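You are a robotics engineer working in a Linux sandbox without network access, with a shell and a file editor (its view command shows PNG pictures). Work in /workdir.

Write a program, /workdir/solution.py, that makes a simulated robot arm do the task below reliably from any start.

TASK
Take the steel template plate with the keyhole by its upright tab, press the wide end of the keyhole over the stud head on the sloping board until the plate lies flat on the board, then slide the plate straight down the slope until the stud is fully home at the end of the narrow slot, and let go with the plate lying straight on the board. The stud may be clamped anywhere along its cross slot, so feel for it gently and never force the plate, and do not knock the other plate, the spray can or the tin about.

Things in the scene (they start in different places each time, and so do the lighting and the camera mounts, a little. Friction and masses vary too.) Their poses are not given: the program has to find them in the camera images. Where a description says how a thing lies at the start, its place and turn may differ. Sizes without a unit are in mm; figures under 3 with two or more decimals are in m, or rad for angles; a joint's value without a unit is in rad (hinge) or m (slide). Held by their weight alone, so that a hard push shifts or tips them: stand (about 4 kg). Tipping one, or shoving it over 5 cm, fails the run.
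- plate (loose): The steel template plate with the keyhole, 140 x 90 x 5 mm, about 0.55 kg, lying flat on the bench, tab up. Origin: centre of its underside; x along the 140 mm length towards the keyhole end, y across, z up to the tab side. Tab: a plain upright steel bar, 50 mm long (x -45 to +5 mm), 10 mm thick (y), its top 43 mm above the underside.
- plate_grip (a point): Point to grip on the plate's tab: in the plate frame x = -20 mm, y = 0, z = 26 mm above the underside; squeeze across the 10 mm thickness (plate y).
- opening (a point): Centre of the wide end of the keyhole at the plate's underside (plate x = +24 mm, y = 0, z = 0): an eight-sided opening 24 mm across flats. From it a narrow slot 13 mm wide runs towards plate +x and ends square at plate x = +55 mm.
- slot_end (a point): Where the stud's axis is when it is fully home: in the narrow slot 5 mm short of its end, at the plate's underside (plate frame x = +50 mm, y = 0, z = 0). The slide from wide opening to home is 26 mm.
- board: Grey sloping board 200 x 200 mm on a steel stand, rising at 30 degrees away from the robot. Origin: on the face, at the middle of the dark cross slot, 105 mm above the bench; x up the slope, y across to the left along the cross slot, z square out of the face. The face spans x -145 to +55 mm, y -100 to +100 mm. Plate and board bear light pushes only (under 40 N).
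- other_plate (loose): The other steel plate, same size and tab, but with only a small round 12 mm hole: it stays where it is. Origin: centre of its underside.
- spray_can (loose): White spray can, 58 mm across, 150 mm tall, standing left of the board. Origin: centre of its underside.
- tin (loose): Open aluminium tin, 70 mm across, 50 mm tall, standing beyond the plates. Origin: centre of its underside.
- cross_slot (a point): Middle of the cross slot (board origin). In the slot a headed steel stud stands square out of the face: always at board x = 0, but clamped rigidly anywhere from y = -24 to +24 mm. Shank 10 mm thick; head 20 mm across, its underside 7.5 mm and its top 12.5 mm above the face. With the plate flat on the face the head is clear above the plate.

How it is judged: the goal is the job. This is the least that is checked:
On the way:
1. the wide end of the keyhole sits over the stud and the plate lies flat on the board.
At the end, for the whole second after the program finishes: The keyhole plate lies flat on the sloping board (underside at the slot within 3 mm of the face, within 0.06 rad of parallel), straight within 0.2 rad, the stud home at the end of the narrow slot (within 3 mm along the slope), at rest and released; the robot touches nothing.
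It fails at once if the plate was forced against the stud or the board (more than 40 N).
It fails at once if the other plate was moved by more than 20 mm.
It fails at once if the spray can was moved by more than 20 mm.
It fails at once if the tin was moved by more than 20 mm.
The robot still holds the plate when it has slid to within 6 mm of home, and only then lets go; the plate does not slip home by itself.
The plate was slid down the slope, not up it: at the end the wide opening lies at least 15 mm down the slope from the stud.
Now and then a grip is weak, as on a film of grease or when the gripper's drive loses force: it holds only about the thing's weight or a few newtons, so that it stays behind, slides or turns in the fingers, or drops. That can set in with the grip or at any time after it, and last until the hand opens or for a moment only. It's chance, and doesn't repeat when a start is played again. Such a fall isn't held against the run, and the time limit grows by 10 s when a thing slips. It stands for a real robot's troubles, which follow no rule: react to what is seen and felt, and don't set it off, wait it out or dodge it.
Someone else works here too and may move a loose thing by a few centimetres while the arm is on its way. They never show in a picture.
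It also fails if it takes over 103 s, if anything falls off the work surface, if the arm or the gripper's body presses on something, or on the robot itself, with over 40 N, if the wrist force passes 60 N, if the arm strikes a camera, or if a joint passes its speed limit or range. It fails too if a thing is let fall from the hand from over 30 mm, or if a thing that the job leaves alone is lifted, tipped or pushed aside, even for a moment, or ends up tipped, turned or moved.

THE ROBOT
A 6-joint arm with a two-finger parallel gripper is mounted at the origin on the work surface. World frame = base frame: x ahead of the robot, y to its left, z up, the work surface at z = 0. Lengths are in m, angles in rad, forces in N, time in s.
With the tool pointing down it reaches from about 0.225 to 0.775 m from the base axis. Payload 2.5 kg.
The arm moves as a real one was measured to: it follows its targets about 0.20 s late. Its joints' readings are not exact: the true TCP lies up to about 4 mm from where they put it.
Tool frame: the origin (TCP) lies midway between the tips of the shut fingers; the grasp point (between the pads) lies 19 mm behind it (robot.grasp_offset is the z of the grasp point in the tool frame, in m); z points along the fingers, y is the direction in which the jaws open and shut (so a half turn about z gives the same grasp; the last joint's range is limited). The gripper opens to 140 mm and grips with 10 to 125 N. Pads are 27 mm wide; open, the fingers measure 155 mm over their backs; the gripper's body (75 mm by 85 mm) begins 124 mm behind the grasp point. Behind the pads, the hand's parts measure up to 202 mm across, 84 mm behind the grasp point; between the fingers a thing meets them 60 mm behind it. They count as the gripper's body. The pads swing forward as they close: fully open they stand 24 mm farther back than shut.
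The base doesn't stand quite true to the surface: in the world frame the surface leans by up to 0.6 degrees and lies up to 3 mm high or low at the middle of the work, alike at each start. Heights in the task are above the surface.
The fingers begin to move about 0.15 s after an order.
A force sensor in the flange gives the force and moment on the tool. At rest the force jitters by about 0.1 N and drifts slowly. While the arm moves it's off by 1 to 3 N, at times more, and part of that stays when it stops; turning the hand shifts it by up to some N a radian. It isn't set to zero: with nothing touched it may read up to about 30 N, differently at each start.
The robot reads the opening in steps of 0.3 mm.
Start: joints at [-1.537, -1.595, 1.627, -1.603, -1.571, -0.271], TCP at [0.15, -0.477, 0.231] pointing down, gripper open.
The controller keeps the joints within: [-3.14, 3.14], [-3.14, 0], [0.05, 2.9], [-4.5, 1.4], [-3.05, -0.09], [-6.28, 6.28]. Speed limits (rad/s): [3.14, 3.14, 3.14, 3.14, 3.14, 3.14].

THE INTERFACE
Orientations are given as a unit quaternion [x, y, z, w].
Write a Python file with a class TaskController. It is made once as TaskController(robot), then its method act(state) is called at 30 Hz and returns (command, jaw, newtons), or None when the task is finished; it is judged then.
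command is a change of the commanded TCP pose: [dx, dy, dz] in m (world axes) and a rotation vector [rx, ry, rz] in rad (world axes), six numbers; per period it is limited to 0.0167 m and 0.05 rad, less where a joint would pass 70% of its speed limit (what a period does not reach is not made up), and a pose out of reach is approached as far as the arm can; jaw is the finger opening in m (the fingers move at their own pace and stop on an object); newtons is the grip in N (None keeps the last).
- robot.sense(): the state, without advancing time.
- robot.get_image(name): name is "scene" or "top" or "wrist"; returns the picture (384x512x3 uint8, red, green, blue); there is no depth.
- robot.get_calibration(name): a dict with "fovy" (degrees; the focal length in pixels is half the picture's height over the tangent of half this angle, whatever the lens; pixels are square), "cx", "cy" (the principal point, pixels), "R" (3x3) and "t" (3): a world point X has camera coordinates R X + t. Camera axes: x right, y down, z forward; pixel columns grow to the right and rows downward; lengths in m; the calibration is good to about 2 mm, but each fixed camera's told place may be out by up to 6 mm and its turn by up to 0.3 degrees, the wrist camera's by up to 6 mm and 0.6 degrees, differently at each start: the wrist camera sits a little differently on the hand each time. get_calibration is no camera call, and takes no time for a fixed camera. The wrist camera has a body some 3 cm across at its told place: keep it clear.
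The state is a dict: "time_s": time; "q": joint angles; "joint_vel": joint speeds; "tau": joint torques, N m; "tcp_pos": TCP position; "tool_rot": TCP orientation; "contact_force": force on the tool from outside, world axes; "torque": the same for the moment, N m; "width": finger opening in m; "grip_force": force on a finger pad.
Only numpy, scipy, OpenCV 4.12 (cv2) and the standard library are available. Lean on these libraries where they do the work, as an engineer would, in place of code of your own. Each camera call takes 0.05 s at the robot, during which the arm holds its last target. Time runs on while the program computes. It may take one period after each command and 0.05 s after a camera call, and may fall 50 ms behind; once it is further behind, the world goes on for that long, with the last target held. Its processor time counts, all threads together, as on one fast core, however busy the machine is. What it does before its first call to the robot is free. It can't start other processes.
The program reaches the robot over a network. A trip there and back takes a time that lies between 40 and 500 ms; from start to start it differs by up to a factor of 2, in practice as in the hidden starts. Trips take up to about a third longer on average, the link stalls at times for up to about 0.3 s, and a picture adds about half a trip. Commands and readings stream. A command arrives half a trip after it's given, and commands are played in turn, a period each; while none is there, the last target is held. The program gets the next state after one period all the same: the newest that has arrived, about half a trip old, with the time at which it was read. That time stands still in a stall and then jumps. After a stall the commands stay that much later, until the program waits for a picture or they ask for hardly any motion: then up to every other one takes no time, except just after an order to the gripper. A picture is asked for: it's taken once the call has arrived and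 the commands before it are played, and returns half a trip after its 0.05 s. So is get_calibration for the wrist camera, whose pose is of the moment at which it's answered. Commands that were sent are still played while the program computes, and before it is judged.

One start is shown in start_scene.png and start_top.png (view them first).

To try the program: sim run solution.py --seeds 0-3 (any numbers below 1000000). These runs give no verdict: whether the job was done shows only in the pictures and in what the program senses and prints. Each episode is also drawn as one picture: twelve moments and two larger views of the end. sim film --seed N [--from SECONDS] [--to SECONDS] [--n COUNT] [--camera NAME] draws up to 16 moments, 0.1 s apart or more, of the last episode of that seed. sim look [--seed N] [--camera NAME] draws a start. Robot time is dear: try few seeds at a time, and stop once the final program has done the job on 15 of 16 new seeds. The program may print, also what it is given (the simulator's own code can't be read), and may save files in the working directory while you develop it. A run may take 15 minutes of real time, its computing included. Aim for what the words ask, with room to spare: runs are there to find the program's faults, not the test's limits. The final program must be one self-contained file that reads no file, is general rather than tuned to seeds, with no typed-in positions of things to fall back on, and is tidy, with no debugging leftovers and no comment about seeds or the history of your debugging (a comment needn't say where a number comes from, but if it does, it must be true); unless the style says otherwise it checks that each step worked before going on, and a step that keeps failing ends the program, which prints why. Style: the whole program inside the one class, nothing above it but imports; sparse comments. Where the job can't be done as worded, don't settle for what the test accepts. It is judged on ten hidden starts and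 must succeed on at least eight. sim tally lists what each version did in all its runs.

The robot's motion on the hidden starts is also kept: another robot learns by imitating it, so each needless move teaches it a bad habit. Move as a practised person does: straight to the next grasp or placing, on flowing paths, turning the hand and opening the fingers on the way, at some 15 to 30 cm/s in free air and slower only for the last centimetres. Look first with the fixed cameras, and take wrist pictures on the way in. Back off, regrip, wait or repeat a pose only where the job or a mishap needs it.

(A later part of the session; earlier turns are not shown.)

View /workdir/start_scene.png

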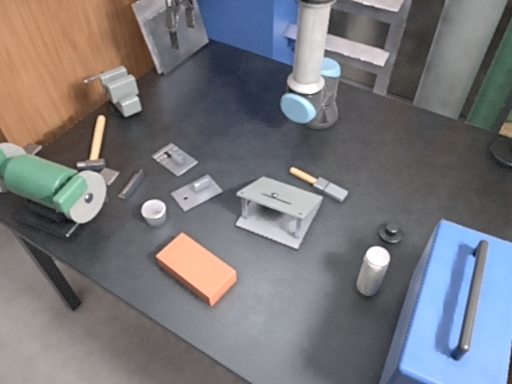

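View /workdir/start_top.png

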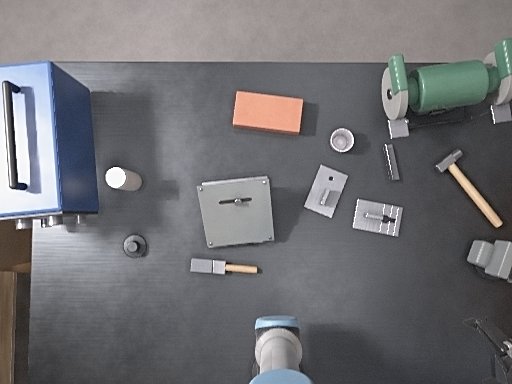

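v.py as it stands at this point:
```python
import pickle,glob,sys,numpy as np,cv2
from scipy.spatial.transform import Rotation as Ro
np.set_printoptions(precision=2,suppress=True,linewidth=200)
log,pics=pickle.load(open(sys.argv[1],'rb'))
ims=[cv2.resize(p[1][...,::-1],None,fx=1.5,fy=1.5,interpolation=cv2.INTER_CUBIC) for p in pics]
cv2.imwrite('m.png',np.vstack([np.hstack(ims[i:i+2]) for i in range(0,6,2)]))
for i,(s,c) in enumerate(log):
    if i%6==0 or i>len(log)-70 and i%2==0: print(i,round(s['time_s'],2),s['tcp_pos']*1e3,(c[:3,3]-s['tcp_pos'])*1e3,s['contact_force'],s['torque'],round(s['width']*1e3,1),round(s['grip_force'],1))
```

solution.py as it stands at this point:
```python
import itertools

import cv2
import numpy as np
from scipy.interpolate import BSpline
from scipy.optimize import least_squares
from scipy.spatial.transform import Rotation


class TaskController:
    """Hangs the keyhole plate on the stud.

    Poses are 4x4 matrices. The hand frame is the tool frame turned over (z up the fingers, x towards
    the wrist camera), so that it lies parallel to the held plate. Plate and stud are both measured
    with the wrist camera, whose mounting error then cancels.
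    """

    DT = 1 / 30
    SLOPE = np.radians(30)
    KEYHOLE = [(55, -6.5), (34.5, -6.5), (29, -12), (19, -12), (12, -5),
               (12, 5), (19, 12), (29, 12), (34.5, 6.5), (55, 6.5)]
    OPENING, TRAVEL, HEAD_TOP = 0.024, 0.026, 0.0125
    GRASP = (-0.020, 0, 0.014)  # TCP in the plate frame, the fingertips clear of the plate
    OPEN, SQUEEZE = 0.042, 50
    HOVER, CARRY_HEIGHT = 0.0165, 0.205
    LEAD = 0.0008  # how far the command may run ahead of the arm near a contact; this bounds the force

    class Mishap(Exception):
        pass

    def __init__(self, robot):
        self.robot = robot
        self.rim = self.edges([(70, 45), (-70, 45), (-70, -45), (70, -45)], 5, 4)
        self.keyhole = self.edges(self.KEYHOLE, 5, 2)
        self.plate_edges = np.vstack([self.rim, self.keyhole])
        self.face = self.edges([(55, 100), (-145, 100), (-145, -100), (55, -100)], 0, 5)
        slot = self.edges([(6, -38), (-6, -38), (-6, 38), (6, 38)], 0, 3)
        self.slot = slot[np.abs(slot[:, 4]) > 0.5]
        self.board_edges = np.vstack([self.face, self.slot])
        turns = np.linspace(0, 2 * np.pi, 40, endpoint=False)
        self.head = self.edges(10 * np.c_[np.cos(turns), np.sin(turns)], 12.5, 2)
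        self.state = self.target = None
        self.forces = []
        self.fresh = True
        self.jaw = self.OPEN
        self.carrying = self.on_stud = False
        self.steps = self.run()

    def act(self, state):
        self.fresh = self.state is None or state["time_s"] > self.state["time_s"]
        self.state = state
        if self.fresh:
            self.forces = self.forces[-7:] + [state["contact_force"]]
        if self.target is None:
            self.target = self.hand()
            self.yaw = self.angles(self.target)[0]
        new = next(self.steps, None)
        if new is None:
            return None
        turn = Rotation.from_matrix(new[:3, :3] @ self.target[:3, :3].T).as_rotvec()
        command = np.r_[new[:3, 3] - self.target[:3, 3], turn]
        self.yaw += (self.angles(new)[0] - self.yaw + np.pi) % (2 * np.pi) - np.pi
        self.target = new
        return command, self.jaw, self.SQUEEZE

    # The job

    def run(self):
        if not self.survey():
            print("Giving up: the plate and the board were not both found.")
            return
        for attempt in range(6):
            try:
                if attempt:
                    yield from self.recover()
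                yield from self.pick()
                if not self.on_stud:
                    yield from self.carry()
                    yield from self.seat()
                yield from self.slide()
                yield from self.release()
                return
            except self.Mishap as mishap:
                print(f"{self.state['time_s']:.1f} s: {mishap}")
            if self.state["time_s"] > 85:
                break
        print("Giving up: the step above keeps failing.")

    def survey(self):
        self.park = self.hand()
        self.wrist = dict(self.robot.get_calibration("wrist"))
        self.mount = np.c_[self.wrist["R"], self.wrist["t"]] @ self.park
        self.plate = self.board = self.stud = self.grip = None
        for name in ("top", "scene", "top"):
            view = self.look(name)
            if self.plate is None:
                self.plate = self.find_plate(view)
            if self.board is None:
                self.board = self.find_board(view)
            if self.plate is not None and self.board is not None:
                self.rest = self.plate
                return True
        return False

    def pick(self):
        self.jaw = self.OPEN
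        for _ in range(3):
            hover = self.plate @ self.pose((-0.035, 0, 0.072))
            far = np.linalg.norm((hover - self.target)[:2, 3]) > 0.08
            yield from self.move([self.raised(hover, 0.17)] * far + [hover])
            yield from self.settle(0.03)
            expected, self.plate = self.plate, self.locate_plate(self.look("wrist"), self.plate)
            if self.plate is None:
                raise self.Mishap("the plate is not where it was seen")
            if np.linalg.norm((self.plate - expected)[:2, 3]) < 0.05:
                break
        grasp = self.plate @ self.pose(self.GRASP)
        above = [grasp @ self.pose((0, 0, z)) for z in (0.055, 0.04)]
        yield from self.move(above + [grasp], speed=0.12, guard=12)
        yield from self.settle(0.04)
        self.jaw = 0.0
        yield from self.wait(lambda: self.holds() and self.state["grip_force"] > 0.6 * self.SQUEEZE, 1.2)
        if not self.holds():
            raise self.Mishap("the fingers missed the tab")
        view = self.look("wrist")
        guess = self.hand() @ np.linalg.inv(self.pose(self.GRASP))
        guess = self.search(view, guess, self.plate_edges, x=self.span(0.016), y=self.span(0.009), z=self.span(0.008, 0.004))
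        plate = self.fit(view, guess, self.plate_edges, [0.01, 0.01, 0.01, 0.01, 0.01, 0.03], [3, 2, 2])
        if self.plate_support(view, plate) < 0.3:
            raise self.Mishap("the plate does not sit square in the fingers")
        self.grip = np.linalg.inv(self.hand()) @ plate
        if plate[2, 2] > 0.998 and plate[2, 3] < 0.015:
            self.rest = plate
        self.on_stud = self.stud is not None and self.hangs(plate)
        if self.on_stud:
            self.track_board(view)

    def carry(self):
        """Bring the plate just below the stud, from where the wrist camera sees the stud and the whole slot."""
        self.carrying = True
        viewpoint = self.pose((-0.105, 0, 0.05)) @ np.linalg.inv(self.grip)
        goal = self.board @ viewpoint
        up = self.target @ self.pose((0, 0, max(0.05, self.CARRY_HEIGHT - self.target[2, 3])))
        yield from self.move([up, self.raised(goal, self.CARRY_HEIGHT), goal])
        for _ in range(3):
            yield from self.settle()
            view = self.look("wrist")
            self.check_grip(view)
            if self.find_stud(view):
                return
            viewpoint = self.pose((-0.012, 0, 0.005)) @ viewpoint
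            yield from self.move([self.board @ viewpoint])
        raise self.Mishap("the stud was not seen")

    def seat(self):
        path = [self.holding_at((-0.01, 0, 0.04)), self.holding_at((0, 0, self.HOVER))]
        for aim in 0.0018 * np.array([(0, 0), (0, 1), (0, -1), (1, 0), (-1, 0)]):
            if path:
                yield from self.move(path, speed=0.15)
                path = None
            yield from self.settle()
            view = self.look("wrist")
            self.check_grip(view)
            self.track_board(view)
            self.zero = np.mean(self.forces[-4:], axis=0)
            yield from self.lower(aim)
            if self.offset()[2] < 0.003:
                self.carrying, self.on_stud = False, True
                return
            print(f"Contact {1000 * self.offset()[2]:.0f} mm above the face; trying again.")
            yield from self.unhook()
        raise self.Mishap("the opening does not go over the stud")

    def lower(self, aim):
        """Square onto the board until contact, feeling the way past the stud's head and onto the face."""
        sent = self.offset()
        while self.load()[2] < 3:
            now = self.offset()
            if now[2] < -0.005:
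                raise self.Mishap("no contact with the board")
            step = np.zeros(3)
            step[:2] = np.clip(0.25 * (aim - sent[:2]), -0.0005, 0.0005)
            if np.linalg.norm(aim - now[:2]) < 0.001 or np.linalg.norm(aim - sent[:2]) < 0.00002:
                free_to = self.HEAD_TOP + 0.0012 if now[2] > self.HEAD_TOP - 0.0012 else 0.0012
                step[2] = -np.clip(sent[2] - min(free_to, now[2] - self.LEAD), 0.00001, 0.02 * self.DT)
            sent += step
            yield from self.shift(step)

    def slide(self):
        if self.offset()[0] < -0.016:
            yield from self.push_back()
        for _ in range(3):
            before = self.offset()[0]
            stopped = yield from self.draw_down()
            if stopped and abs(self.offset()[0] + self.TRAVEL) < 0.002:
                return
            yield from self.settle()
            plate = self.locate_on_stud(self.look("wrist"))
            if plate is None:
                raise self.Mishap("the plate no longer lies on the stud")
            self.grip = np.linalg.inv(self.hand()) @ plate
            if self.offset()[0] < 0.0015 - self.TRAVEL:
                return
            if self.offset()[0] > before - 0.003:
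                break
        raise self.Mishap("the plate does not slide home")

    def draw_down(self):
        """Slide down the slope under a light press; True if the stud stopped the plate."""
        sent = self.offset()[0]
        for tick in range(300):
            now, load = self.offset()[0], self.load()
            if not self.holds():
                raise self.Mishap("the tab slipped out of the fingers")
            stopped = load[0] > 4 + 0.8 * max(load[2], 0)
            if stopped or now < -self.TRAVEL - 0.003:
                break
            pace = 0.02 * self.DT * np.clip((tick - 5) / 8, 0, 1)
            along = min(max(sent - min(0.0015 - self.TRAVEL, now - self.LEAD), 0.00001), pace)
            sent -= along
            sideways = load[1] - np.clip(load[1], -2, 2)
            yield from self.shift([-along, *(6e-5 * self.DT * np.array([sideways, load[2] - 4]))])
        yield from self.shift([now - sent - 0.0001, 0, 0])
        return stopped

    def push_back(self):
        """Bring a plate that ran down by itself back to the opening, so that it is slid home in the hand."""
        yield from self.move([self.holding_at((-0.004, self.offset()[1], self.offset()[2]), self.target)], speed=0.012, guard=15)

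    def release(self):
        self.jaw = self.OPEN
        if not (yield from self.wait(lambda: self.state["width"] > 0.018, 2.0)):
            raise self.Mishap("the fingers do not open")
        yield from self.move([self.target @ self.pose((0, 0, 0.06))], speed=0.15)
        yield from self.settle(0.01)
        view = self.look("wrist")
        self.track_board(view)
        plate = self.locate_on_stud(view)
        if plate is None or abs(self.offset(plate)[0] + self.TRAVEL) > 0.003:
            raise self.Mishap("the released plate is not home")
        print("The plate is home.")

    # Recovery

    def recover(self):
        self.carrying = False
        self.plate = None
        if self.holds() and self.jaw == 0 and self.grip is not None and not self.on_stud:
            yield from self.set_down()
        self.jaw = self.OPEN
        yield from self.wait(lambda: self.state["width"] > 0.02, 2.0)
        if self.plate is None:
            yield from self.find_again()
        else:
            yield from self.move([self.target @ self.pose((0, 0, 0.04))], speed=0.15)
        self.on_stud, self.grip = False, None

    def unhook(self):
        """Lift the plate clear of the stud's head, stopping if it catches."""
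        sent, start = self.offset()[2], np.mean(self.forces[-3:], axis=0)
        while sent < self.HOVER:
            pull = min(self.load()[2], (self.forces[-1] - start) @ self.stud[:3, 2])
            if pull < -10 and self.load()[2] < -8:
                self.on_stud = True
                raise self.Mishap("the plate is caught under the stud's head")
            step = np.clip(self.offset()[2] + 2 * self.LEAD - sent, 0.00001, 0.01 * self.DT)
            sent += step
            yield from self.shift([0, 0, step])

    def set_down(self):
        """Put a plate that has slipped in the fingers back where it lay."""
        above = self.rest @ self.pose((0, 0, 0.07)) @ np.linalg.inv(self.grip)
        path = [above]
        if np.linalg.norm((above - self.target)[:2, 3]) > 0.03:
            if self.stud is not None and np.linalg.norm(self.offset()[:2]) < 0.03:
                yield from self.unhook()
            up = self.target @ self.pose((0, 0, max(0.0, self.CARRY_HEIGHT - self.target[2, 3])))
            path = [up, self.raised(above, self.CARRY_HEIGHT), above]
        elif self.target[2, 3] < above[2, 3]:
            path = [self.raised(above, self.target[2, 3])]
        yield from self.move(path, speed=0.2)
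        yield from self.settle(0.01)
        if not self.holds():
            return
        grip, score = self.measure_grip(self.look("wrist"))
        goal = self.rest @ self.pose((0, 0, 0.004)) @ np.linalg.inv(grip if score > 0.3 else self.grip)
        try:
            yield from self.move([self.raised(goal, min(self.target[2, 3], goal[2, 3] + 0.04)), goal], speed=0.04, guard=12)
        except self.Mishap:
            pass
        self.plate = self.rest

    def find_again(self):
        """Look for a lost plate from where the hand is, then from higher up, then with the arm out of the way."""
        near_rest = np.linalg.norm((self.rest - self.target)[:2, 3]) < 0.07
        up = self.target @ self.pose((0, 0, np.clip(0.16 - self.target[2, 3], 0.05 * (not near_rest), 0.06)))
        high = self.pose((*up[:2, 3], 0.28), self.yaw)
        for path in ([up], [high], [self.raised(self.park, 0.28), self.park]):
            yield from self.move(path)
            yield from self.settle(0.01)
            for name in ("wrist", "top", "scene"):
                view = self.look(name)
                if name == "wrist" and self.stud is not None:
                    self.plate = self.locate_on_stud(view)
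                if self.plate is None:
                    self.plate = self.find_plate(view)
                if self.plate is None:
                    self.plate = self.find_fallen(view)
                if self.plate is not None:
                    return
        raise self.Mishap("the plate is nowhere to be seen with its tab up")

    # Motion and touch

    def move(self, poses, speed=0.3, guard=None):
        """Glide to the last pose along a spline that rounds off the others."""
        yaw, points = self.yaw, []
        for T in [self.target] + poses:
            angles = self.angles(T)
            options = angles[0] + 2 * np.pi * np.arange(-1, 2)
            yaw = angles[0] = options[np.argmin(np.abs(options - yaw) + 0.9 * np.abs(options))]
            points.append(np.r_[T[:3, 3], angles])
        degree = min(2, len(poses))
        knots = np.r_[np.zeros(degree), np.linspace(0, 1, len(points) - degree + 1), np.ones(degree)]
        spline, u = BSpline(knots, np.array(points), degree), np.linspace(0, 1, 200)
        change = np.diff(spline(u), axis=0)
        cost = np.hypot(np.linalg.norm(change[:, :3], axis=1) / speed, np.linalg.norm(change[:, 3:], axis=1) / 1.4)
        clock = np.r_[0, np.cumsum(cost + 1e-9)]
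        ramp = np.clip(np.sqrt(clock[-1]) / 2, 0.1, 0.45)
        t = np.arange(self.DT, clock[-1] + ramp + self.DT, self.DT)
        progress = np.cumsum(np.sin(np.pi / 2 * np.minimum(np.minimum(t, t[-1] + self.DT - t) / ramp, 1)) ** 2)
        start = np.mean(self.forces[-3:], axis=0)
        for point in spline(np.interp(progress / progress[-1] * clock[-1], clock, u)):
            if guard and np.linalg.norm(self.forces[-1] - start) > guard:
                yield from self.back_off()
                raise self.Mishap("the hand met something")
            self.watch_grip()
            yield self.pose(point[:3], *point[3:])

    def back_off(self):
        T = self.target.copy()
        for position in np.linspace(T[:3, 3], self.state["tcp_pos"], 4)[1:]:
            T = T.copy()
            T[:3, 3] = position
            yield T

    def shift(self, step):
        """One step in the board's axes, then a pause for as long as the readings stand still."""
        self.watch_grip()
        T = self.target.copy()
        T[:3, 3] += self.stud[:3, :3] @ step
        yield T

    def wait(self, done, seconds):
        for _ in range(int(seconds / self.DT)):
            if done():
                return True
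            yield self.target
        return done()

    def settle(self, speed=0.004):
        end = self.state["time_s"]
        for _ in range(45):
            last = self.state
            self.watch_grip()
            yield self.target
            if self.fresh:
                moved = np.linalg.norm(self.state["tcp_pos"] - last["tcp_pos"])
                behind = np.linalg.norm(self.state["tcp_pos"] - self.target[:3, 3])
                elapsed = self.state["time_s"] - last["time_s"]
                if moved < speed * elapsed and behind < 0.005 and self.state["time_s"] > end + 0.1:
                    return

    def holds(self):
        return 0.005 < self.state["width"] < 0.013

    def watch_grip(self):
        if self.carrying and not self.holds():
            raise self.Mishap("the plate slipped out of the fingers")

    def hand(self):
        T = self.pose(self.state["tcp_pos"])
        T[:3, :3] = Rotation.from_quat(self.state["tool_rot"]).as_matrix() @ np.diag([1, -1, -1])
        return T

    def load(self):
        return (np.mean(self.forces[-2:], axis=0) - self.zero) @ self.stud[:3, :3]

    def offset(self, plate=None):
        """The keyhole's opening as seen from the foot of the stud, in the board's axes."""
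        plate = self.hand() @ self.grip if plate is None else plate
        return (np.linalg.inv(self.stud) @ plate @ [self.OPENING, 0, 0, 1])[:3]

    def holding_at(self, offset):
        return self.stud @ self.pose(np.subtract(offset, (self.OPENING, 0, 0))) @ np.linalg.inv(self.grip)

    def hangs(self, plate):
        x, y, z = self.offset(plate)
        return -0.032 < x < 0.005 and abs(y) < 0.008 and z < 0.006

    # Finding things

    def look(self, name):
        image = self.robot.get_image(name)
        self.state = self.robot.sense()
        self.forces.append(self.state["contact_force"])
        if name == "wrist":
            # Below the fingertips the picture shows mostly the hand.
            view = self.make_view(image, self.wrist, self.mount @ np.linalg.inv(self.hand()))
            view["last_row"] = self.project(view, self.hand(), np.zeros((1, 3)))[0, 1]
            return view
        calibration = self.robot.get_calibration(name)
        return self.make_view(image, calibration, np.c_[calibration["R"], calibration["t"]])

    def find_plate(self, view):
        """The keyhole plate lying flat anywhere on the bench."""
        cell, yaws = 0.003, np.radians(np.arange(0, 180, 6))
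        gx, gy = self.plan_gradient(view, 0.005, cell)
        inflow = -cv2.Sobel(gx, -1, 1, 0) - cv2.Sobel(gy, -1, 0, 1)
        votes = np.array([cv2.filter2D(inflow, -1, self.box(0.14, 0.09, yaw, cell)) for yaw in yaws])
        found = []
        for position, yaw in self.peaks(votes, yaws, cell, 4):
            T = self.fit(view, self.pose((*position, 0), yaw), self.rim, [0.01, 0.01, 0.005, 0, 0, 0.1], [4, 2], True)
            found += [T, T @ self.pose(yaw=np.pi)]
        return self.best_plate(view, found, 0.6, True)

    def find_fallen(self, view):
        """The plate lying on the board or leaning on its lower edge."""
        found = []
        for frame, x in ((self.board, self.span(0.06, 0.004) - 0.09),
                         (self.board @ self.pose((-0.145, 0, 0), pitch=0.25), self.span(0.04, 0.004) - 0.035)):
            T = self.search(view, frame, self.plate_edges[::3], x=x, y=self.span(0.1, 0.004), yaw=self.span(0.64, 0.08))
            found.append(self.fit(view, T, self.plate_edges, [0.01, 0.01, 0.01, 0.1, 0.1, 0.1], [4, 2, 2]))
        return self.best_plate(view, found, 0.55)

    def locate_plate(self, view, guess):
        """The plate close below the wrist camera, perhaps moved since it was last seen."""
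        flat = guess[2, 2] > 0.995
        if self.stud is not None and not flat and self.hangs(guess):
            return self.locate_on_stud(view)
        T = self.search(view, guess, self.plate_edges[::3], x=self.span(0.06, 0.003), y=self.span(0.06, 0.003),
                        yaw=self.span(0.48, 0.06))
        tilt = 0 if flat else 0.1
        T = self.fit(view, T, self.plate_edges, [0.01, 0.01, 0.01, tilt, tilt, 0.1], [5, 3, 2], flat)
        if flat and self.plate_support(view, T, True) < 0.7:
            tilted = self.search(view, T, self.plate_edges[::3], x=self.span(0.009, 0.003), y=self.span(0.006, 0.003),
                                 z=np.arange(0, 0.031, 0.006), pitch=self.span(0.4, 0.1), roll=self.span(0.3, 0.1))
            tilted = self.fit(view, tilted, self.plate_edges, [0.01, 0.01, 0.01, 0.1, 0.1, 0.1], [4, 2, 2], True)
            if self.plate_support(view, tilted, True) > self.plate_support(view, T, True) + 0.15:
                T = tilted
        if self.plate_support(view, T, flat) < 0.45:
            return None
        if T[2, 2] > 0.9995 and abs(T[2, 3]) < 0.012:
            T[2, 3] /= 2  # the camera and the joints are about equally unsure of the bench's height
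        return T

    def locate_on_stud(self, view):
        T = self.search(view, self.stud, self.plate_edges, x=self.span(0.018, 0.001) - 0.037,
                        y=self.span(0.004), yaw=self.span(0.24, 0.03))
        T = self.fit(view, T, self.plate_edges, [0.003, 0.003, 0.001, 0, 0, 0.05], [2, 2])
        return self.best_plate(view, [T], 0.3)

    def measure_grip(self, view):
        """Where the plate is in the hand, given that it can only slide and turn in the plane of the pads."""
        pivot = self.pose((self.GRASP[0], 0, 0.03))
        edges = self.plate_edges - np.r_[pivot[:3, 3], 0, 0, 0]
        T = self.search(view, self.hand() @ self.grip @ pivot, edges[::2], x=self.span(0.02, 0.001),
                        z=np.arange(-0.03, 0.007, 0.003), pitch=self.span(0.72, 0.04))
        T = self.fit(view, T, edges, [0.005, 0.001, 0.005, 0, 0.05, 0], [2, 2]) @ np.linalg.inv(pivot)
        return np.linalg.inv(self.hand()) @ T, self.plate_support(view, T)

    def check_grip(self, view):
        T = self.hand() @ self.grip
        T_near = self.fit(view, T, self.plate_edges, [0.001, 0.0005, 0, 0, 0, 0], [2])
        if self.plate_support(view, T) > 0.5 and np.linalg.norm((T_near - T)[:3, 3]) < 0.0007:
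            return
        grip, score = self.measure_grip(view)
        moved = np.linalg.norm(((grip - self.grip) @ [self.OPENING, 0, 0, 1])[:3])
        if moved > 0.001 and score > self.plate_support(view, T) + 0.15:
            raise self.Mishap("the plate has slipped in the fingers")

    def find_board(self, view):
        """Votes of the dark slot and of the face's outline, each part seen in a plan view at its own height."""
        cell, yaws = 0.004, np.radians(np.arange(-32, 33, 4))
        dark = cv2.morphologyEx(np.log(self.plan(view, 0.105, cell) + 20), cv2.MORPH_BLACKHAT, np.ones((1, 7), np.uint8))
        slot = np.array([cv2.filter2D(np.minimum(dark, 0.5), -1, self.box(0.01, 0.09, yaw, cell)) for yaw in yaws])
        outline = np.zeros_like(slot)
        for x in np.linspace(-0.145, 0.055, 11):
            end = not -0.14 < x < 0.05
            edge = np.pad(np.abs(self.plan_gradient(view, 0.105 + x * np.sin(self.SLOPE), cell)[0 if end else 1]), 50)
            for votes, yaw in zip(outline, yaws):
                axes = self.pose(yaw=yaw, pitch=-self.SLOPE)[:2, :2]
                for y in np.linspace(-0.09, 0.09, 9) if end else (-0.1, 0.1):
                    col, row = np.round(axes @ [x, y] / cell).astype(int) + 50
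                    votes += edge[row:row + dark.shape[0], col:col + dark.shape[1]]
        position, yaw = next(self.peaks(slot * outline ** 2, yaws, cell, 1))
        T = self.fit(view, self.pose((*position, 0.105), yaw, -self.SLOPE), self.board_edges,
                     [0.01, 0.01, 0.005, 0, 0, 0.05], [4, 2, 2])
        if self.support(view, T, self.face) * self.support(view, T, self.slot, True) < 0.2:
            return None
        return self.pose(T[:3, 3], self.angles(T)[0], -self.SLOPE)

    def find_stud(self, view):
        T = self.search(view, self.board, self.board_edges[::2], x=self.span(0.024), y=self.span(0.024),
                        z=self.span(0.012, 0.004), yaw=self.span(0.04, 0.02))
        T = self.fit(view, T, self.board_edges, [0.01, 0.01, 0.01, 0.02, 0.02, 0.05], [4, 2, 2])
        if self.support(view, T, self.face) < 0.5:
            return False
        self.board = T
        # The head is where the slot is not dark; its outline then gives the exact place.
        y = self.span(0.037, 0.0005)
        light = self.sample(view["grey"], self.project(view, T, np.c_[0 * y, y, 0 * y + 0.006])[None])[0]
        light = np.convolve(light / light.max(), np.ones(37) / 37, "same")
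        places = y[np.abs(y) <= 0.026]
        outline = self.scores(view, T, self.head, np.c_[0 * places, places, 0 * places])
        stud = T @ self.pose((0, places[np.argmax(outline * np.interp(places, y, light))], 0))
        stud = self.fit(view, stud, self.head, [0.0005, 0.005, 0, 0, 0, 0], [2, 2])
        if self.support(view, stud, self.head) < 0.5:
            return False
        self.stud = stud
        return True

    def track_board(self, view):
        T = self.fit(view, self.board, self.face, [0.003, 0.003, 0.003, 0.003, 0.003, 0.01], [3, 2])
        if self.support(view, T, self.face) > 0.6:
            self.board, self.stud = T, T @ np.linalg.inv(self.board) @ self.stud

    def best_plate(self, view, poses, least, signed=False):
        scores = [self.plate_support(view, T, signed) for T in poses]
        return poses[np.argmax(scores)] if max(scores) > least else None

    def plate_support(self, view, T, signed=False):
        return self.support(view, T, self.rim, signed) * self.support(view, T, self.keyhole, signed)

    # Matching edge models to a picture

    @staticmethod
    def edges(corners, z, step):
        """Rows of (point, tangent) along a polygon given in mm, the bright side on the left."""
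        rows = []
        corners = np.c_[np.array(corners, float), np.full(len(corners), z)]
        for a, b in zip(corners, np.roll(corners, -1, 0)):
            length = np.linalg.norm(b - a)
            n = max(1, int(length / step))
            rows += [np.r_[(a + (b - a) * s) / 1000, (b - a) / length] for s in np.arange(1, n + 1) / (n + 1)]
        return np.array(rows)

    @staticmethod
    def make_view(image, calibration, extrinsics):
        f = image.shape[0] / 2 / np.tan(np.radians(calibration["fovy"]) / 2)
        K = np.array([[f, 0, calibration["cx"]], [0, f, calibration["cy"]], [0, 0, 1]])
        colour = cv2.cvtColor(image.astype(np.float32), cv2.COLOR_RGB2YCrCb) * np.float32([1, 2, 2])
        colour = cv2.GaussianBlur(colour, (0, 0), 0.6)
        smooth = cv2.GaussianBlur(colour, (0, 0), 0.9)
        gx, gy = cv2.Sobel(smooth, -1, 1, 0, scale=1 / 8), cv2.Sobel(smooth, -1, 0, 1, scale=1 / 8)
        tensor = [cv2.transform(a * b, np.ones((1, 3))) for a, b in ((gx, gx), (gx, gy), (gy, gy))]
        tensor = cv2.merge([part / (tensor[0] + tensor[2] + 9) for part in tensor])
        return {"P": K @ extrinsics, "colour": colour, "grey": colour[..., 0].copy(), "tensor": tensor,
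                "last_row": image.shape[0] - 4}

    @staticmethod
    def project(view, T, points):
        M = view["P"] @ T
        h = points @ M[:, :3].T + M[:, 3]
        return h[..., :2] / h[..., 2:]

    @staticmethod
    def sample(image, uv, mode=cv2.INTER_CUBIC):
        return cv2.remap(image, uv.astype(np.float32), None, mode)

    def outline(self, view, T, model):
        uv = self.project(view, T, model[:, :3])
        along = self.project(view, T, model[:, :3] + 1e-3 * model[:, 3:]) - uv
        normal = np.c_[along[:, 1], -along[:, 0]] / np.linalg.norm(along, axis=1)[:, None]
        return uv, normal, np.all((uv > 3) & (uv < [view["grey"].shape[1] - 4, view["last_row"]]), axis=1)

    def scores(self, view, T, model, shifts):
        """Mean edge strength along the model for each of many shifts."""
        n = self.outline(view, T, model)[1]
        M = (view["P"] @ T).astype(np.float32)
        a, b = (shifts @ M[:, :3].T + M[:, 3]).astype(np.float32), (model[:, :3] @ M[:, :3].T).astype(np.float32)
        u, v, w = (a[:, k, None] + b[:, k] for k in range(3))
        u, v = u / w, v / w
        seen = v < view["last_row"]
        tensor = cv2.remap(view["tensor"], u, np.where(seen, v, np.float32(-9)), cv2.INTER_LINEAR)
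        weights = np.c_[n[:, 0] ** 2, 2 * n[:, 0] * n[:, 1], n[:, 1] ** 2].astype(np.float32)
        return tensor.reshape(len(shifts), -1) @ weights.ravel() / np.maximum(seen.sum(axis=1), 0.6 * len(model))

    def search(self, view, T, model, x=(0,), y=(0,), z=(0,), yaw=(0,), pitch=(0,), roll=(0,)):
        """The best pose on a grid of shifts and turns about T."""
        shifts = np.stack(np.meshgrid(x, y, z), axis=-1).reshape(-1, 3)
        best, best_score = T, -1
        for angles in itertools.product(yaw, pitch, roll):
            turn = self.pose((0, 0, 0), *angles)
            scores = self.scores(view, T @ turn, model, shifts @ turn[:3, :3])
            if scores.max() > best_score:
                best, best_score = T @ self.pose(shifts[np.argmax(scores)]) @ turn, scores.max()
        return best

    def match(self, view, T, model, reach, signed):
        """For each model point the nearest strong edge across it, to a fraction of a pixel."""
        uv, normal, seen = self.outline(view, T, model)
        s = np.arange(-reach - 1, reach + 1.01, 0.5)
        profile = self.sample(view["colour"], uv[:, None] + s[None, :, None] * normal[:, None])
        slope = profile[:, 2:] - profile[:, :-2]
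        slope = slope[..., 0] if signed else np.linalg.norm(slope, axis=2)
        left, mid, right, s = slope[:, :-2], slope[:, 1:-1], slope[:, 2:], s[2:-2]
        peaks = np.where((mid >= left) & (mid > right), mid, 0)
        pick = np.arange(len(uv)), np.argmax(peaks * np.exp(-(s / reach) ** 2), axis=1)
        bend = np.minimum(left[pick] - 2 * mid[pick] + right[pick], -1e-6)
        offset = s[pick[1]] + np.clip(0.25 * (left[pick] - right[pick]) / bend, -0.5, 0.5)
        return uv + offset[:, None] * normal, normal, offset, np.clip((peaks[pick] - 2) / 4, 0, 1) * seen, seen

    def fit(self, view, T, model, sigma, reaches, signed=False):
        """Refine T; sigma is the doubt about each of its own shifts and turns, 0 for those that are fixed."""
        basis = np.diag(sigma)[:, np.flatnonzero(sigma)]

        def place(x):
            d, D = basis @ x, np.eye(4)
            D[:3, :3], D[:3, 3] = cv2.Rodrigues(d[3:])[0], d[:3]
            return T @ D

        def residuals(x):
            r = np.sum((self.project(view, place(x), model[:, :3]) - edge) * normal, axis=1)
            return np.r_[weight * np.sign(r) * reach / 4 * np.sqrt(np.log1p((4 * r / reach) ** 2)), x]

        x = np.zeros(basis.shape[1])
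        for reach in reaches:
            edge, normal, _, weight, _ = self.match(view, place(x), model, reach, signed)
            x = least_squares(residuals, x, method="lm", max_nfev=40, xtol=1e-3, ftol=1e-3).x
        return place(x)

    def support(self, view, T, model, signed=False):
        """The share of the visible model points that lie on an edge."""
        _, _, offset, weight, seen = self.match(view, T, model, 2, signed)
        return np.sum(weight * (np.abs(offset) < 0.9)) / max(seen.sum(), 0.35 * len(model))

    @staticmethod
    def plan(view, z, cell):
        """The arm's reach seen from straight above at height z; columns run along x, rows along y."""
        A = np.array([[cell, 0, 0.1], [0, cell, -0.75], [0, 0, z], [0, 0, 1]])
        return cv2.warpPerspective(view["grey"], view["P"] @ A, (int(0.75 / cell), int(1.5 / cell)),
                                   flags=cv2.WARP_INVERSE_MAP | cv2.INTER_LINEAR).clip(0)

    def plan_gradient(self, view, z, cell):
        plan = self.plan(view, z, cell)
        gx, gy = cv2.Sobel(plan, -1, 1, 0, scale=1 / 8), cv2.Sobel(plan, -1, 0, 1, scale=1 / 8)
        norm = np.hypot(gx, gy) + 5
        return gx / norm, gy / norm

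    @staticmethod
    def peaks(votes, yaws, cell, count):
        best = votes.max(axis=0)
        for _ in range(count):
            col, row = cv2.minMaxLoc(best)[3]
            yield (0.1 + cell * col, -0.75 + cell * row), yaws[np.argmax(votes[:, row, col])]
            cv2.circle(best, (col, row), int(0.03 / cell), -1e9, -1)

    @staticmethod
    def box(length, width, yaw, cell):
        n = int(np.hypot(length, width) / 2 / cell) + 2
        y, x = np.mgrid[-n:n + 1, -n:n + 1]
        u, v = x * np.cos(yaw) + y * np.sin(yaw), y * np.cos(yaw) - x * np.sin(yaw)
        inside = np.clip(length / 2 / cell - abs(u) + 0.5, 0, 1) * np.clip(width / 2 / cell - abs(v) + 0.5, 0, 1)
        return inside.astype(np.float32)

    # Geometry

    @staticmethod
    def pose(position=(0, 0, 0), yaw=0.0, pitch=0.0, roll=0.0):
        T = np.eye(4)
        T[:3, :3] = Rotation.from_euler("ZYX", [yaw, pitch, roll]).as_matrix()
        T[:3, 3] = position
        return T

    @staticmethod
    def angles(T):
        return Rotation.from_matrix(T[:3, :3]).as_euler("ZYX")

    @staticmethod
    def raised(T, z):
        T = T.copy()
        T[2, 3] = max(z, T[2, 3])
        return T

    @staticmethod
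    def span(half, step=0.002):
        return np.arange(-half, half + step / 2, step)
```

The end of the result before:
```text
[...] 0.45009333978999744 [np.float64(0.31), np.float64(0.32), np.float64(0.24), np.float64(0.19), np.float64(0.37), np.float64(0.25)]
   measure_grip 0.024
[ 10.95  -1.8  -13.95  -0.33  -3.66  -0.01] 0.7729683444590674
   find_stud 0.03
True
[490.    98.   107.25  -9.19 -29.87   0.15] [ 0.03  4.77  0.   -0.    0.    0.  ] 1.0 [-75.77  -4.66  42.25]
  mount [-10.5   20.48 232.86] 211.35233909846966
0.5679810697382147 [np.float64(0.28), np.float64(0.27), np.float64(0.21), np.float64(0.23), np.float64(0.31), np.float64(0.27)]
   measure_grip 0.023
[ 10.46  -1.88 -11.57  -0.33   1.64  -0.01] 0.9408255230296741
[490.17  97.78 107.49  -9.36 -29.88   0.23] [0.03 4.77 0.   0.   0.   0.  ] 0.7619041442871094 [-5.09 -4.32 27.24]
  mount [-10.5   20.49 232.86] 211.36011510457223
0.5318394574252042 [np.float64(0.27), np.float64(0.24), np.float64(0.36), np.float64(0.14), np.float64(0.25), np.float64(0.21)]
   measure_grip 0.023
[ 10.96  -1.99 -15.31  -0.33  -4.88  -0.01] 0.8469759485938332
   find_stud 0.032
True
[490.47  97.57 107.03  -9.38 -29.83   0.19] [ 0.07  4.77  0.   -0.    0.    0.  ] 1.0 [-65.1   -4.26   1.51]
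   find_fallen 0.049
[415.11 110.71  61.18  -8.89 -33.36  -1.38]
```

```bash
cd /workdir; python3 - <<'E'
s=open('solution.py').read()
a=s.index('    def check_grip'); b=s.index('    def find_board')
s=s[:a]+'''    def check_grip(self, view):
        hand = self.hand()
        T = self.fit(view, hand @ self.grip, self.plate_edges, [0.0004, 0.001, 0, 0, 0, 0], [2, 2])
        self.grip = np.linalg.inv(hand) @ T
        grip, score = self.measure_grip(view)
        points = self.keyhole[:, :3]
        pixels = np.linalg.norm(self.project(view, hand @ grip, points) - self.project(view, T, points), axis=1).mean()
        if pixels > 1.2 and score > self.plate_support(view, T) + 0.15:
            raise self.Mishap("the plate has slipped in the fingers")

'''+s[b:]
s=s.replace("[0.01, 0.01, 0.005, 0, 0, 0.05], [4, 2, 2])","[0.01, 0.01, 0.002, 0, 0, 0.05], [4, 2, 2])")
s=s.replace("self.HEAD_TOP + 0.0012 if now[2] > self.HEAD_TOP - 0.0012 else 0.0012","self.HEAD_TOP + 0.002 if now[2] > self.HEAD_TOP - 0.0008 else 0.002")
open('solution.py','w').write(s)
E
cat > devtail.py <<'E'

import pickle, os, sys
np.set_printoptions(precision=2,suppress=True,linewidth=200)
_B=TaskController
class TaskController(_B):
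    def __init__(s,robot):
        s.log=[];s.pics=[];s.phase='';super().__init__(robot)
    def d(s,T): return None if T is None else np.r_[T[:3,3]*1e3,np.degrees(s.angles(T))]
    def act(s,st):
        try: r=super().act(st)
        except Exception:
            import traceback;print(traceback.format_exc());r=None
        g=s.steps;names=[]
        while g is not None and hasattr(g,'gi_code'): names.append(g.gi_code.co_name);g=g.gi_yieldfrom
        ph='/'.join(names[1:])
        ok=getattr(s,'stud',None) is not None and s.grip is not None
        o=s.offset()*1e3 if ok else None
        l=s.load() if ok and hasattr(s,'zero') else None
        if ph!=s.phase and not ph.endswith('settle'): print(f"{st['time_s']:.2f}",ph,'' if o is None else o,'' if l is None else l)
        s.phase=ph
        s.log.append((st,s.target,ph,o,l,getattr(s,'stud',None)))
        if r is None or len(s.log)%150==0:
            n=f"data/r_{abs(s.log[0][0]['contact_force'][0]):.4f}.pkl"
            if r is None or not os.path.exists(n):
                pickle.dump((s.log,s.pics),open(n,'wb'))
            if r is None: print(n)
        return r
    def look(s,n):
        v=super().look(n);s.pics.append((n,s._im,s._c,s._E,s.state,dict(plate=s.plate,board=s.board,stud=s.stud,grip=s.grip,rest=getattr(s,'rest',None)),s.phase));return v
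    def make_view(s,im,c,E):
        s._im,s._c,s._E=im,c,E;return _B.make_view(im,c,E)
    def check_grip(s,v):
        a=s.grip;g,sc=s.measure_grip(v)
        try: super().check_grip(v)
        finally: print('   grip',s.d(a),s.d(s.grip)[:2],round(s.plate_support(v,s.hand()@s.grip),2),s.d(g),round(sc,2))
    def track_board(s,v):
        a=s.stud;super().track_board(v);print('   track',s.d(np.linalg.inv(a)@s.stud),s.d(s.board))
    def locate_on_stud(s,v):
        T=super().locate_on_stud(v);print('   on_stud',None if T is None else (s.offset(T)*1e3,s.d(np.linalg.inv(s.stud)@T)[3],round(s.plate_support(v,T),2)));return T
    def locate_plate(s,v,g):
        T=super().locate_plate(v,g);print('   locate',s.d(g),s.d(T),None if T is None else round(s.plate_support(v,T,True),2));return T
E
cat > dev.sh <<'E'
cat solution.py $2 devtail.py > dev.py; sim run dev.py --seeds $1
E
sh dev.sh 2-3
```

```text
seed 2: ran (1.88 s, 0.25 s of it while the program computed)
  peaks (forces smoothed over 0.04 s; joint_speed as a share of its limit): {'wrist_N': 0.02, 'joint_speed': 0.0}
  printed:
    Traceback (most recent call last):
      File "/workdir/dev.py", line 698, in act
        try: r=super().act(st)
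               ~~~~~~~~~~~^^^^
      File "/workdir/dev.py", line 57, in act
        new = next(self.steps, None)
      File "/workdir/dev.py", line 76, in run
        yield from self.pick()
      File "/workdir/dev.py", line 110, in pick
        yield from self.move([self.raised(hover, 0.17)] * far + [hover])
                             ~~~~~~~~~~~~~~~~~~~~~~~~~~~^~~~~
    TypeError: can't multiply sequence by non-int of type 'numpy.bool'
    
    data/r_0.1825.pkl
seed 3: ran (1.97 s, 0.25 s of it while the program computed)
  peaks (forces smoothed over 0.04 s; joint_speed as a share of its limit): {'wrist_N': 0.02, 'joint_speed': 0.0}
  printed:
    Traceback (most recent call last):
      File "/workdir/dev.py", line 698, in act
        try: r=super().act(st)
               ~~~~~~~~~~~^^^^
      File "/workdir/dev.py", line 57, in act
        new = next(self.steps, None)
      File "/workdir/dev.py", line 76, in run
        yield from self.pick()
      File "/workdir/dev.py", line 110, in pick
        yield from self.move([self.raised(hover, 0.17)] * far + [hover])
                             ~~~~~~~~~~~~~~~~~~~~~~~~~~~^~~~~
    TypeError: can't multiply sequence by non-int of type 'numpy.bool'
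    
    data/r_2.0650.pkl
2 run
```

```bash
cd /workdir; sed -i 's/self.move(\[self.raised(hover, 0.17)\] \* far + \[hover\])/self.move([self.raised(hover, 0.17), hover] if far else [hover])/' solution.py; rm data/r_*; sh dev.sh 3
```

```text
seed 3: stopped at 123.01 s: out of time (123.01 s, 0.67 s of it while the program computed)
  peaks (forces smoothed over 0.04 s; joint_speed as a share of its limit): {'wrist_N': 10.68, 'joint_speed': 0.39}; upsets: ['plate was moved 25 mm at 2.3 s']
  printed:
    0.00 pick/move  
       locate [ 493.61  -63.6     1.08 -152.34    0.      0.  ] [ 482.71  -37.09    4.07 -152.24    0.      0.  ] 0.77
    3.67 pick/move  
    5.32 pick/wait  
    5.78 carry/move  
    6.7 s: the plate slipped out of the fingers
    6.74 recover/wait  
    7.17 recover/find_again/move  
    7.97 pick/move  
       locate [ 482.16  -35.38    8.88 -151.48    0.      0.  ] [ 481.86  -35.63    4.29 -151.48    0.      0.  ] 0.81
    9.45 pick/move  
    10.97 pick/wait  
    11.44 carry/move  
       grip [ 20.58  -0.93 -10.45   0.04   0.15   0.05] [20.02 -0.53] 0.22 [ 18.68  -0.18 -13.37   0.05   4.54   0.05] 0.95
    15.49 seat/move [-84.04  14.87  43.73] 
       grip [ 20.02  -0.53 -10.44   0.04   0.15   0.05] [19.95 -0.57] 0.27 [ 18.66  -0.47 -12.73   0.05   4.76   0.05] 0.95
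       track [ 0.16 -0.42  0.01  0.04  0.01 -0.  ] [614.67 268.93 112.64   3.58 -29.99   0.27]
    17.44 seat/lower/shift [-1.08  0.3  15.97] [-0.06  0.16 -0.05]
    Contact 6 mm above the face; trying again.
    20.73 seat/unhook/shift [0.23 0.09 5.82] [-1.63 -0.37  5.39]
       grip [ 19.95  -0.57 -10.44   0.04   0.15   0.05] [19.09 -0.3 ] 0.43 [ 19.2   -0.34 -12.65   0.04   2.78   0.05] 0.98
       track [-0.05 -0.02  0.07 -0.05  0.    0.  ] [614.61 268.9  112.68   3.53 -29.98   0.31]
    53.93 seat/lower/shift [-0.82  0.32 12.53] [0.01 0.03 0.03]
    Contact 4 mm above the face; trying again.
    56.02 seat/unhook/shift [0.26 1.86 4.04] [-0.87 -0.07  5.91]
       grip [ 19.09  -0.3  -10.44   0.04   0.15   0.05] [18.87 -0.25] 0.43 [ 19.23  -0.36 -12.46   0.05   3.47   0.05] 0.98
       track [-0.02  0.03 -0.02  0.05  0.01  0.  ] [614.59 268.93 112.65   3.59 -29.98   0.28]
    93.75 seat/lower/shift [-0.21  1.82 14.4 ] [-0.01 -0.   -0.21]
    Contact 4 mm above the face; trying again.
    97.05 seat/unhook/shift [ 0.15 -1.75  4.31] [-0.   -0.08  3.25]
seed 3 drawn, picture: /workdir/pics/film_9_3.png
1 run
```

```bash
cd /workdir; cat > v.py <<'E'
import pickle,glob,sys,numpy as np,cv2
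from solution import *
np.set_printoptions(precision=2,suppress=True,linewidth=200)
V=TaskController(None)
log,pics=pickle.load(open(sys.argv[1],'rb'))
ims=[]
for n,im,c,E,st,o,ph in pics:
    if n!='wrist':continue
    a=cv2.resize(im[...,::-1],None,fx=2.5,fy=2.5,interpolation=cv2.INTER_CUBIC)[:600,330:950].copy()
    cv2.putText(a,f"{st['time_s']:.1f} {ph}",(5,20),0,.6,(0,255,255));ims.append(a)
ims=ims[-9:]
while len(ims)%3: ims.append(ims[0]*0)
cv2.imwrite('m.png',np.vstack([np.hstack(ims[i:i+3]) for i in range(0,len(ims),3)]))
for r in sys.argv[2:]:
  t0,t1,k=map(float,r.split(','))
  for i,(s,c,ph,o,l,stud) in enumerate(log):
    if t0<=s['time_s']<=t1 and i%k==0: print(round(s['time_s'],2),ph[-14:],s['tcp_pos']*1e3 if o is None else o,(c[:3,3]-s['tcp_pos'])*1e3 if stud is None else (c[:3,3]-s['tcp_pos'])*1e3@stud[:3,:3],s['contact_force'] if l is None else l,s['torque'],round(s['width']*1e3,1),round(s['grip_force'],1))
E
ls data; python3 v.py data/r_2.0650.pkl 5.3,7,2 11,12.4,3 17,23,5
```

```text
g0_1150.pkl
g1_1152.pkl
g2_1151.pkl
g3_1149.pkl
p1_4845.pkl
r_2.0650.pkl
5.33 pick/wait [500.43 -27.8   21.58] [-0.02  0.03 -3.51] [ 2.7  -2.38  0.2 ] [-0.02 -0.03  0.02] 42.0 0.0
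5.41 pick/wait [500.36 -27.77  19.65] [ 0.05 -0.   -1.58] [ 2.47 -2.32 -0.11] [-0.03 -0.04  0.03] 42.0 0.0
5.48 pick/wait [500.37 -27.76  18.83] [ 0.04 -0.01 -0.76] [ 2.41 -2.53  0.4 ] [-0.01 -0.05  0.01] 42.0 0.0
5.54 pick/wait [500.38 -27.77  18.5 ] [ 0.03 -0.   -0.43] [ 2.71 -2.38  0.01] [-0.02 -0.05  0.02] 42.0 0.0
5.62 pick/wait [500.39 -27.77  18.27] [ 0.02 -0.   -0.2 ] [ 2.7  -2.15 -0.05] [-0.02 -0.05  0.02] 42.0 0.0
5.65 pick/wait [500.4  -27.77  18.22] [ 0.01  0.   -0.15] [ 2.9  -2.04  0.18] [-0.01 -0.03  0.01] 39.8 0.0
5.73 pick/wait [500.4  -27.78  18.14] [ 0.01  0.   -0.07] [ 2.56 -2.24  0.71] [-0.02 -0.05  0.01] 19.6 0.0
6.11 carry/move [500.59 -27.87  18.24] [-0.18  0.1   0.49] [ 3.36 -2.68  1.53] [-0.13 -0.23  0.05] 8.8 29.3
```

```bash
cd /workdir; sed -i 's/if r is None or not os.path.exists(n):/if True:/; s/len(s.log)%150==0/len(s.log)%900==0/' devtail.py; sim film --seed 3 --from 5.5 --to 17.5 --n 16 --camera wrist
```

```text
picture: /workdir/pics/part_0_3.png
```

View /workdir/pics/part_0_3.png

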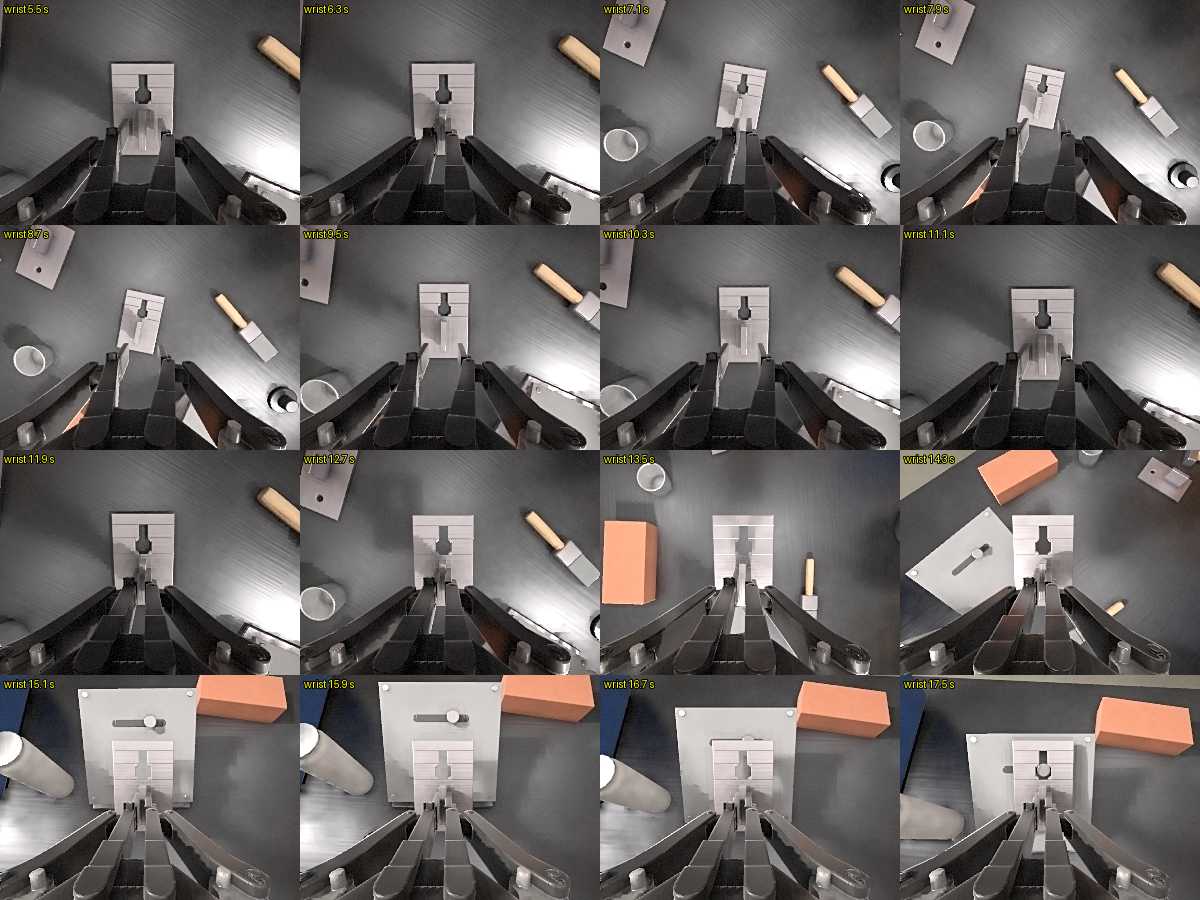

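```bash
cd /workdir; python3 - <<'E'
s=open('solution.py').read()
def rep(a,b):
    global s
    assert a in s,a
    s=s.replace(a,b)
a=s.index('    def lower'); b=s.index('    def slide')
s=s[:a]+'''    def lower(self, aim):
        """Square onto the board, feeling the way past the stud's head, and press until the plate lies flat."""
        sent = self.offset()
        while True:
            now = self.offset()
            if self.load()[2] > (12 if 0.001 < now[2] < self.PAST_HEAD else 3):
                return
            if now[2] < -0.005:
                raise self.Mishap("no contact with the board")
            step = np.zeros(3)
            step[:2] = np.clip(0.25 * (aim - sent[:2]), -0.0005, 0.0005)
            if np.linalg.norm(aim - sent[:2]) < 0.0005:
                free_to = self.HEAD_TOP + 0.002 if now[2] > self.HEAD_TOP - 0.0008 else 0.002
                step[2] = -self.stride(sent[2] - min(free_to, now[2] - self.LEAD))
            sent += step
            yield from self.shift(step)

'''+s[b:]
rep("if self.offset()[2] < 0.003:","if self.offset()[2] < self.PAST_HEAD:")
rep("OPENING, TRAVEL, HEAD_TOP = 0.024, 0.026, 0.0125","OPENING, TRAVEL, HEAD_TOP, PAST_HEAD = 0.024, 0.026, 0.0125, 0.009")
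rep('''            pace = 0.02 * self.DT * np.clip((tick - 5) / 8, 0, 1)
            along = min(max(sent - min(0.0015 - self.TRAVEL, now - self.LEAD), 0.00001), pace)
''','''            along = self.stride(sent - min(0.0015 - self.TRAVEL, now - self.LEAD)) * np.clip((tick - 5) / 8, 0, 1)
''')
a=s.index('    def unhook'); b=s.index('    def set_down')
s=s[:a]+'''    def unhook(self):
        """Lift the plate clear of the stud's head, stopping if it catches."""
        while self.offset()[2] < self.HOVER:
            if self.load()[2] < -10:
                self.on_stud = True
                raise self.Mishap("the plate is caught under the stud's head")
            ahead = (self.target[:3, 3] - self.state["tcp_pos"]) @ self.stud[:3, 2]
            yield from self.shift([0, 0, self.stride(3 * self.LEAD - ahead)])

'''+s[b:]
rep('''    def shift(self, step):
        """One step in the board's axes, then a pause for as long as the readings stand still."""
''','''    def stride(self, room):
        return np.clip(room, 0.0006 * self.DT * self.fresh, 0.02 * self.DT)

    def shift(self, step):
        """One step in the board's axes."""
''')
a=s.index('    def check_grip'); b=s.index('    def find_board')
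s=s[:a]+'''    def check_grip(self, view):
        hand = self.hand()
        T = self.fit(view, hand @ self.grip, self.plate_edges, [0.0002, 0.001, 0, 0, 0, 0], [2, 2])
        self.grip = np.linalg.inv(hand) @ T
        if self.measure_grip(view)[1] > self.plate_support(view, T) + 0.4:
            raise self.Mishap("the plate has slipped in the fingers")

'''+s[b:]
rep("            self.check_grip(view)\n            self.track_board(view)\n            self.zero = np.mean(self.forces[-4:], axis=0)\n","            self.zero = np.mean(self.forces[-4:], axis=0)\n            self.check_grip(view)\n            self.track_board(view)\n")
rep("            view = self.look(\"wrist\")\n            self.check_grip(view)\n            if self.find","            view = self.look(\"wrist\")\n            self.zero = np.mean(self.forces[-4:], axis=0)\n            self.check_grip(view)\n            if self.find")
open('solution.py','w').write(s)
E
sh dev.sh 2-3
```

```text
seed 2: ran (24.88 s, 0.42 s of it while the program computed)
  peaks (forces smoothed over 0.04 s; joint_speed as a share of its limit): {'wrist_N': 12.7, 'joint_speed': 0.38}; upsets: ['plate was moved 19 mm at 2.4 s']
  printed:
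    0.00 pick/move  
       locate [ 517.36 -256.61    1.59 -146.75    0.      0.  ] [ 531.79 -261.74    2.07 -146.91    0.      0.  ] 0.97
    3.28 pick/move  
    4.65 pick/wait  
    5.10 carry/move  
       grip [ 20.09  -2.42 -12.56  -0.14   0.13  -0.07] [20.14 -1.91] 0.81 [ 20.1   -1.88 -11.02  -0.14   4.42  -0.07] 0.77
    9.03 seat/move [-75.14  -1.37  46.48] [ 0.01 -0.15  0.1 ]
       grip [ 20.14  -1.91 -12.56  -0.14   0.13  -0.07] [19.95 -2.1 ] 0.92 [ 19.8   -2.08 -12.7   -0.14   0.77  -0.07] 0.9
       track [ 0.27  0.   -0.21 -0.02 -0.01 -0.  ] [490.06  97.6  107.38  -9.34 -29.92   0.5 ]
    10.87 seat/lower/shift [-1.38 -0.25 16.22] [-0.1  -0.09 -0.06]
    14.63 slide/draw_down/shift [0.52 0.09 1.21] [-2.51 -0.2  13.97]
    17.87 release/wait [-26.47   0.01   1.23] [ 4.56  0.46 -0.88]
    18.21 release/move [-26.35   0.     1.27] [ 2.98 -0.27  4.1 ]
       track [ 0.1  -0.01  0.22  0.02  0.01  0.  ] [490.03  97.59 107.62  -9.32 -29.9    0.49]
       on_stud (array([-22.1 ,  -0.08,   0.84]), np.float64(-0.3695558154505727), np.float64(0.51))
    19.6 s: the released plate is not home
    19.37 recover/find_again/move [-26.37   0.01  61.02] [2.66 0.15 4.24]
       on_stud (array([-23.13,  -0.05,   0.67]), np.float64(-0.0016670438102855847), np.float64(0.52))
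    20.50 pick/move  
       on_stud (array([-26.75,  -0.05,   0.13]), np.float64(0.10197618342917336), np.float64(0.56))
       locate [450.23 109.08  84.78  -9.32 -29.9    0.5 ] [447.39 109.49  82.51  -9.2  -29.9    0.44] 0.51
    21.50 pick/move  
    22.87 pick/wait  
       track [ 0.16 -0.17 -0.76  0.    0.   -0.01] [490.52  97.35 107.04  -9.32 -29.9    0.48]
    Traceback (most recent call last):
      File "/workdir/dev.py", line 697, in act
        try: r=super().act(st)
               ~~~~~~~~~~~^^^^
      File "/workdir/dev.py", line 57, in act
        new = next(self.steps, None)
      File "/workdir/dev.py", line 80, in run
        yield from self.slide()
      File "/workdir/dev.py", line 194, in slide
        yield from self.push_back()
      File "/workdir/dev.py", line 230, in push_back
        yield from self.move([self.holding_at((-0.004, self.offset()[1], self.offset()[2]), self.target)], speed=0.012, guard=15)
                              ~~~~~~~~~~~~~~~^^^^^^^^^^^^^^^^^^^^^^^^^^^^^^^^^^^^^^^^^^^^^^^^^^^^^^^^^^^
    TypeError: TaskController.holding_at() takes 2 positional arguments but 3 were given
    
    23.29  [-26.53  -2.06  -1.35] [-0.68 -0.2  22.92]
    data/r_0.1825.pkl
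seed 3: ran (42.92 s, 0.71 s of it while the program computed)
  peaks (forces smoothed over 0.04 s; joint_speed as a share of its limit): {'wrist_N': 14.81, 'joint_speed': 0.39}; upsets: ['plate was moved 25 mm at 2.4 s']
  printed:
    0.00 pick/move  
       locate [ 493.61  -63.6     1.08 -152.34    0.      0.  ] [ 482.72  -37.09    4.08 -152.25    0.      0.  ] 0.77
    3.69 pick/move  
    5.35 pick/wait  
    5.84 carry/move  
       grip [ 20.61  -0.9  -10.15  -0.     0.16   0.05] [20.43 -0.99] 0.06 [ 17.51  -0.21 -16.03   0.     5.25   0.05] 0.98
    10.2 s: the plate has slipped in the fingers
    9.88 recover/set_down/move  
    14.18 recover/set_down/move  
    16.52 recover/wait  
    16.97 recover/move  
    17.50 pick/move  
       locate [ 482.    -36.7     8.17 -152.25    0.18    0.09] [ 481.88  -36.65    4.4  -152.22    0.18    0.09] 0.73
    18.15 pick/move  
    19.68 pick/wait  
    20.17 carry/move  
    21.1 s: the plate slipped out of the fingers
    21.08 recover/wait  
    21.52 recover/find_again/move  
    22.32 pick/move  
       locate [ 481.38  -34.71    9.14 -151.43    0.      0.  ] [ 481.1   -34.94    4.27 -151.42    0.      0.  ] 0.81
    23.77 pick/move  
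    25.31 pick/wait  
    25.77 carry/move  
       grip [ 20.58  -0.91 -10.47   0.04   0.14   0.06] [20.45 -0.19] 0.8 [ 20.26  -0.12 -11.54   0.04   1.1    0.06] 0.89
    29.81 seat/move [-83.61  15.2   43.72] [-0.13 -0.07  0.06]
       grip [ 20.45  -0.19 -10.47   0.04   0.14   0.06] [20.31 -0.34] 0.7 [ 20.22  -0.31 -11.08   0.04   1.04   0.06] 0.81
       track [ 0.1  -0.42  0.01  0.02  0.    0.  ] [614.63 268.94 112.58   3.57 -29.98   0.27]
    31.78 seat/lower/shift [-1.11  0.22 15.96] [ 0.06  0.03 -0.06]
    35.94 slide/draw_down/shift [0.5  0.13 1.3 ] [-2.21 -0.61 12.78]
    39.57 release/wait [-26.54   0.07   1.45] [4.99 1.12 0.36]
    39.99 release/move [-26.41   0.01   1.45] [2.77 0.25 4.35]
       track [-0.33  0.28  0.34 -0.09 -0.    0.02] [614.18 269.19 112.74   3.46 -29.98   0.34]
       on_stud (array([-26.21,   0.26,   0.24]), np.float64(0.006009595224695936), np.float64(0.56))
    The plate is home.
    41.21  [-26.06  -0.19  61.09] [2.61 0.29 3.56]
    data/r_2.0650.pkl
seed 2 drawn, picture: /workdir/pics/film_11_2.png
seed 3 drawn, picture: /workdir/pics/film_11_3.png
2 run
```

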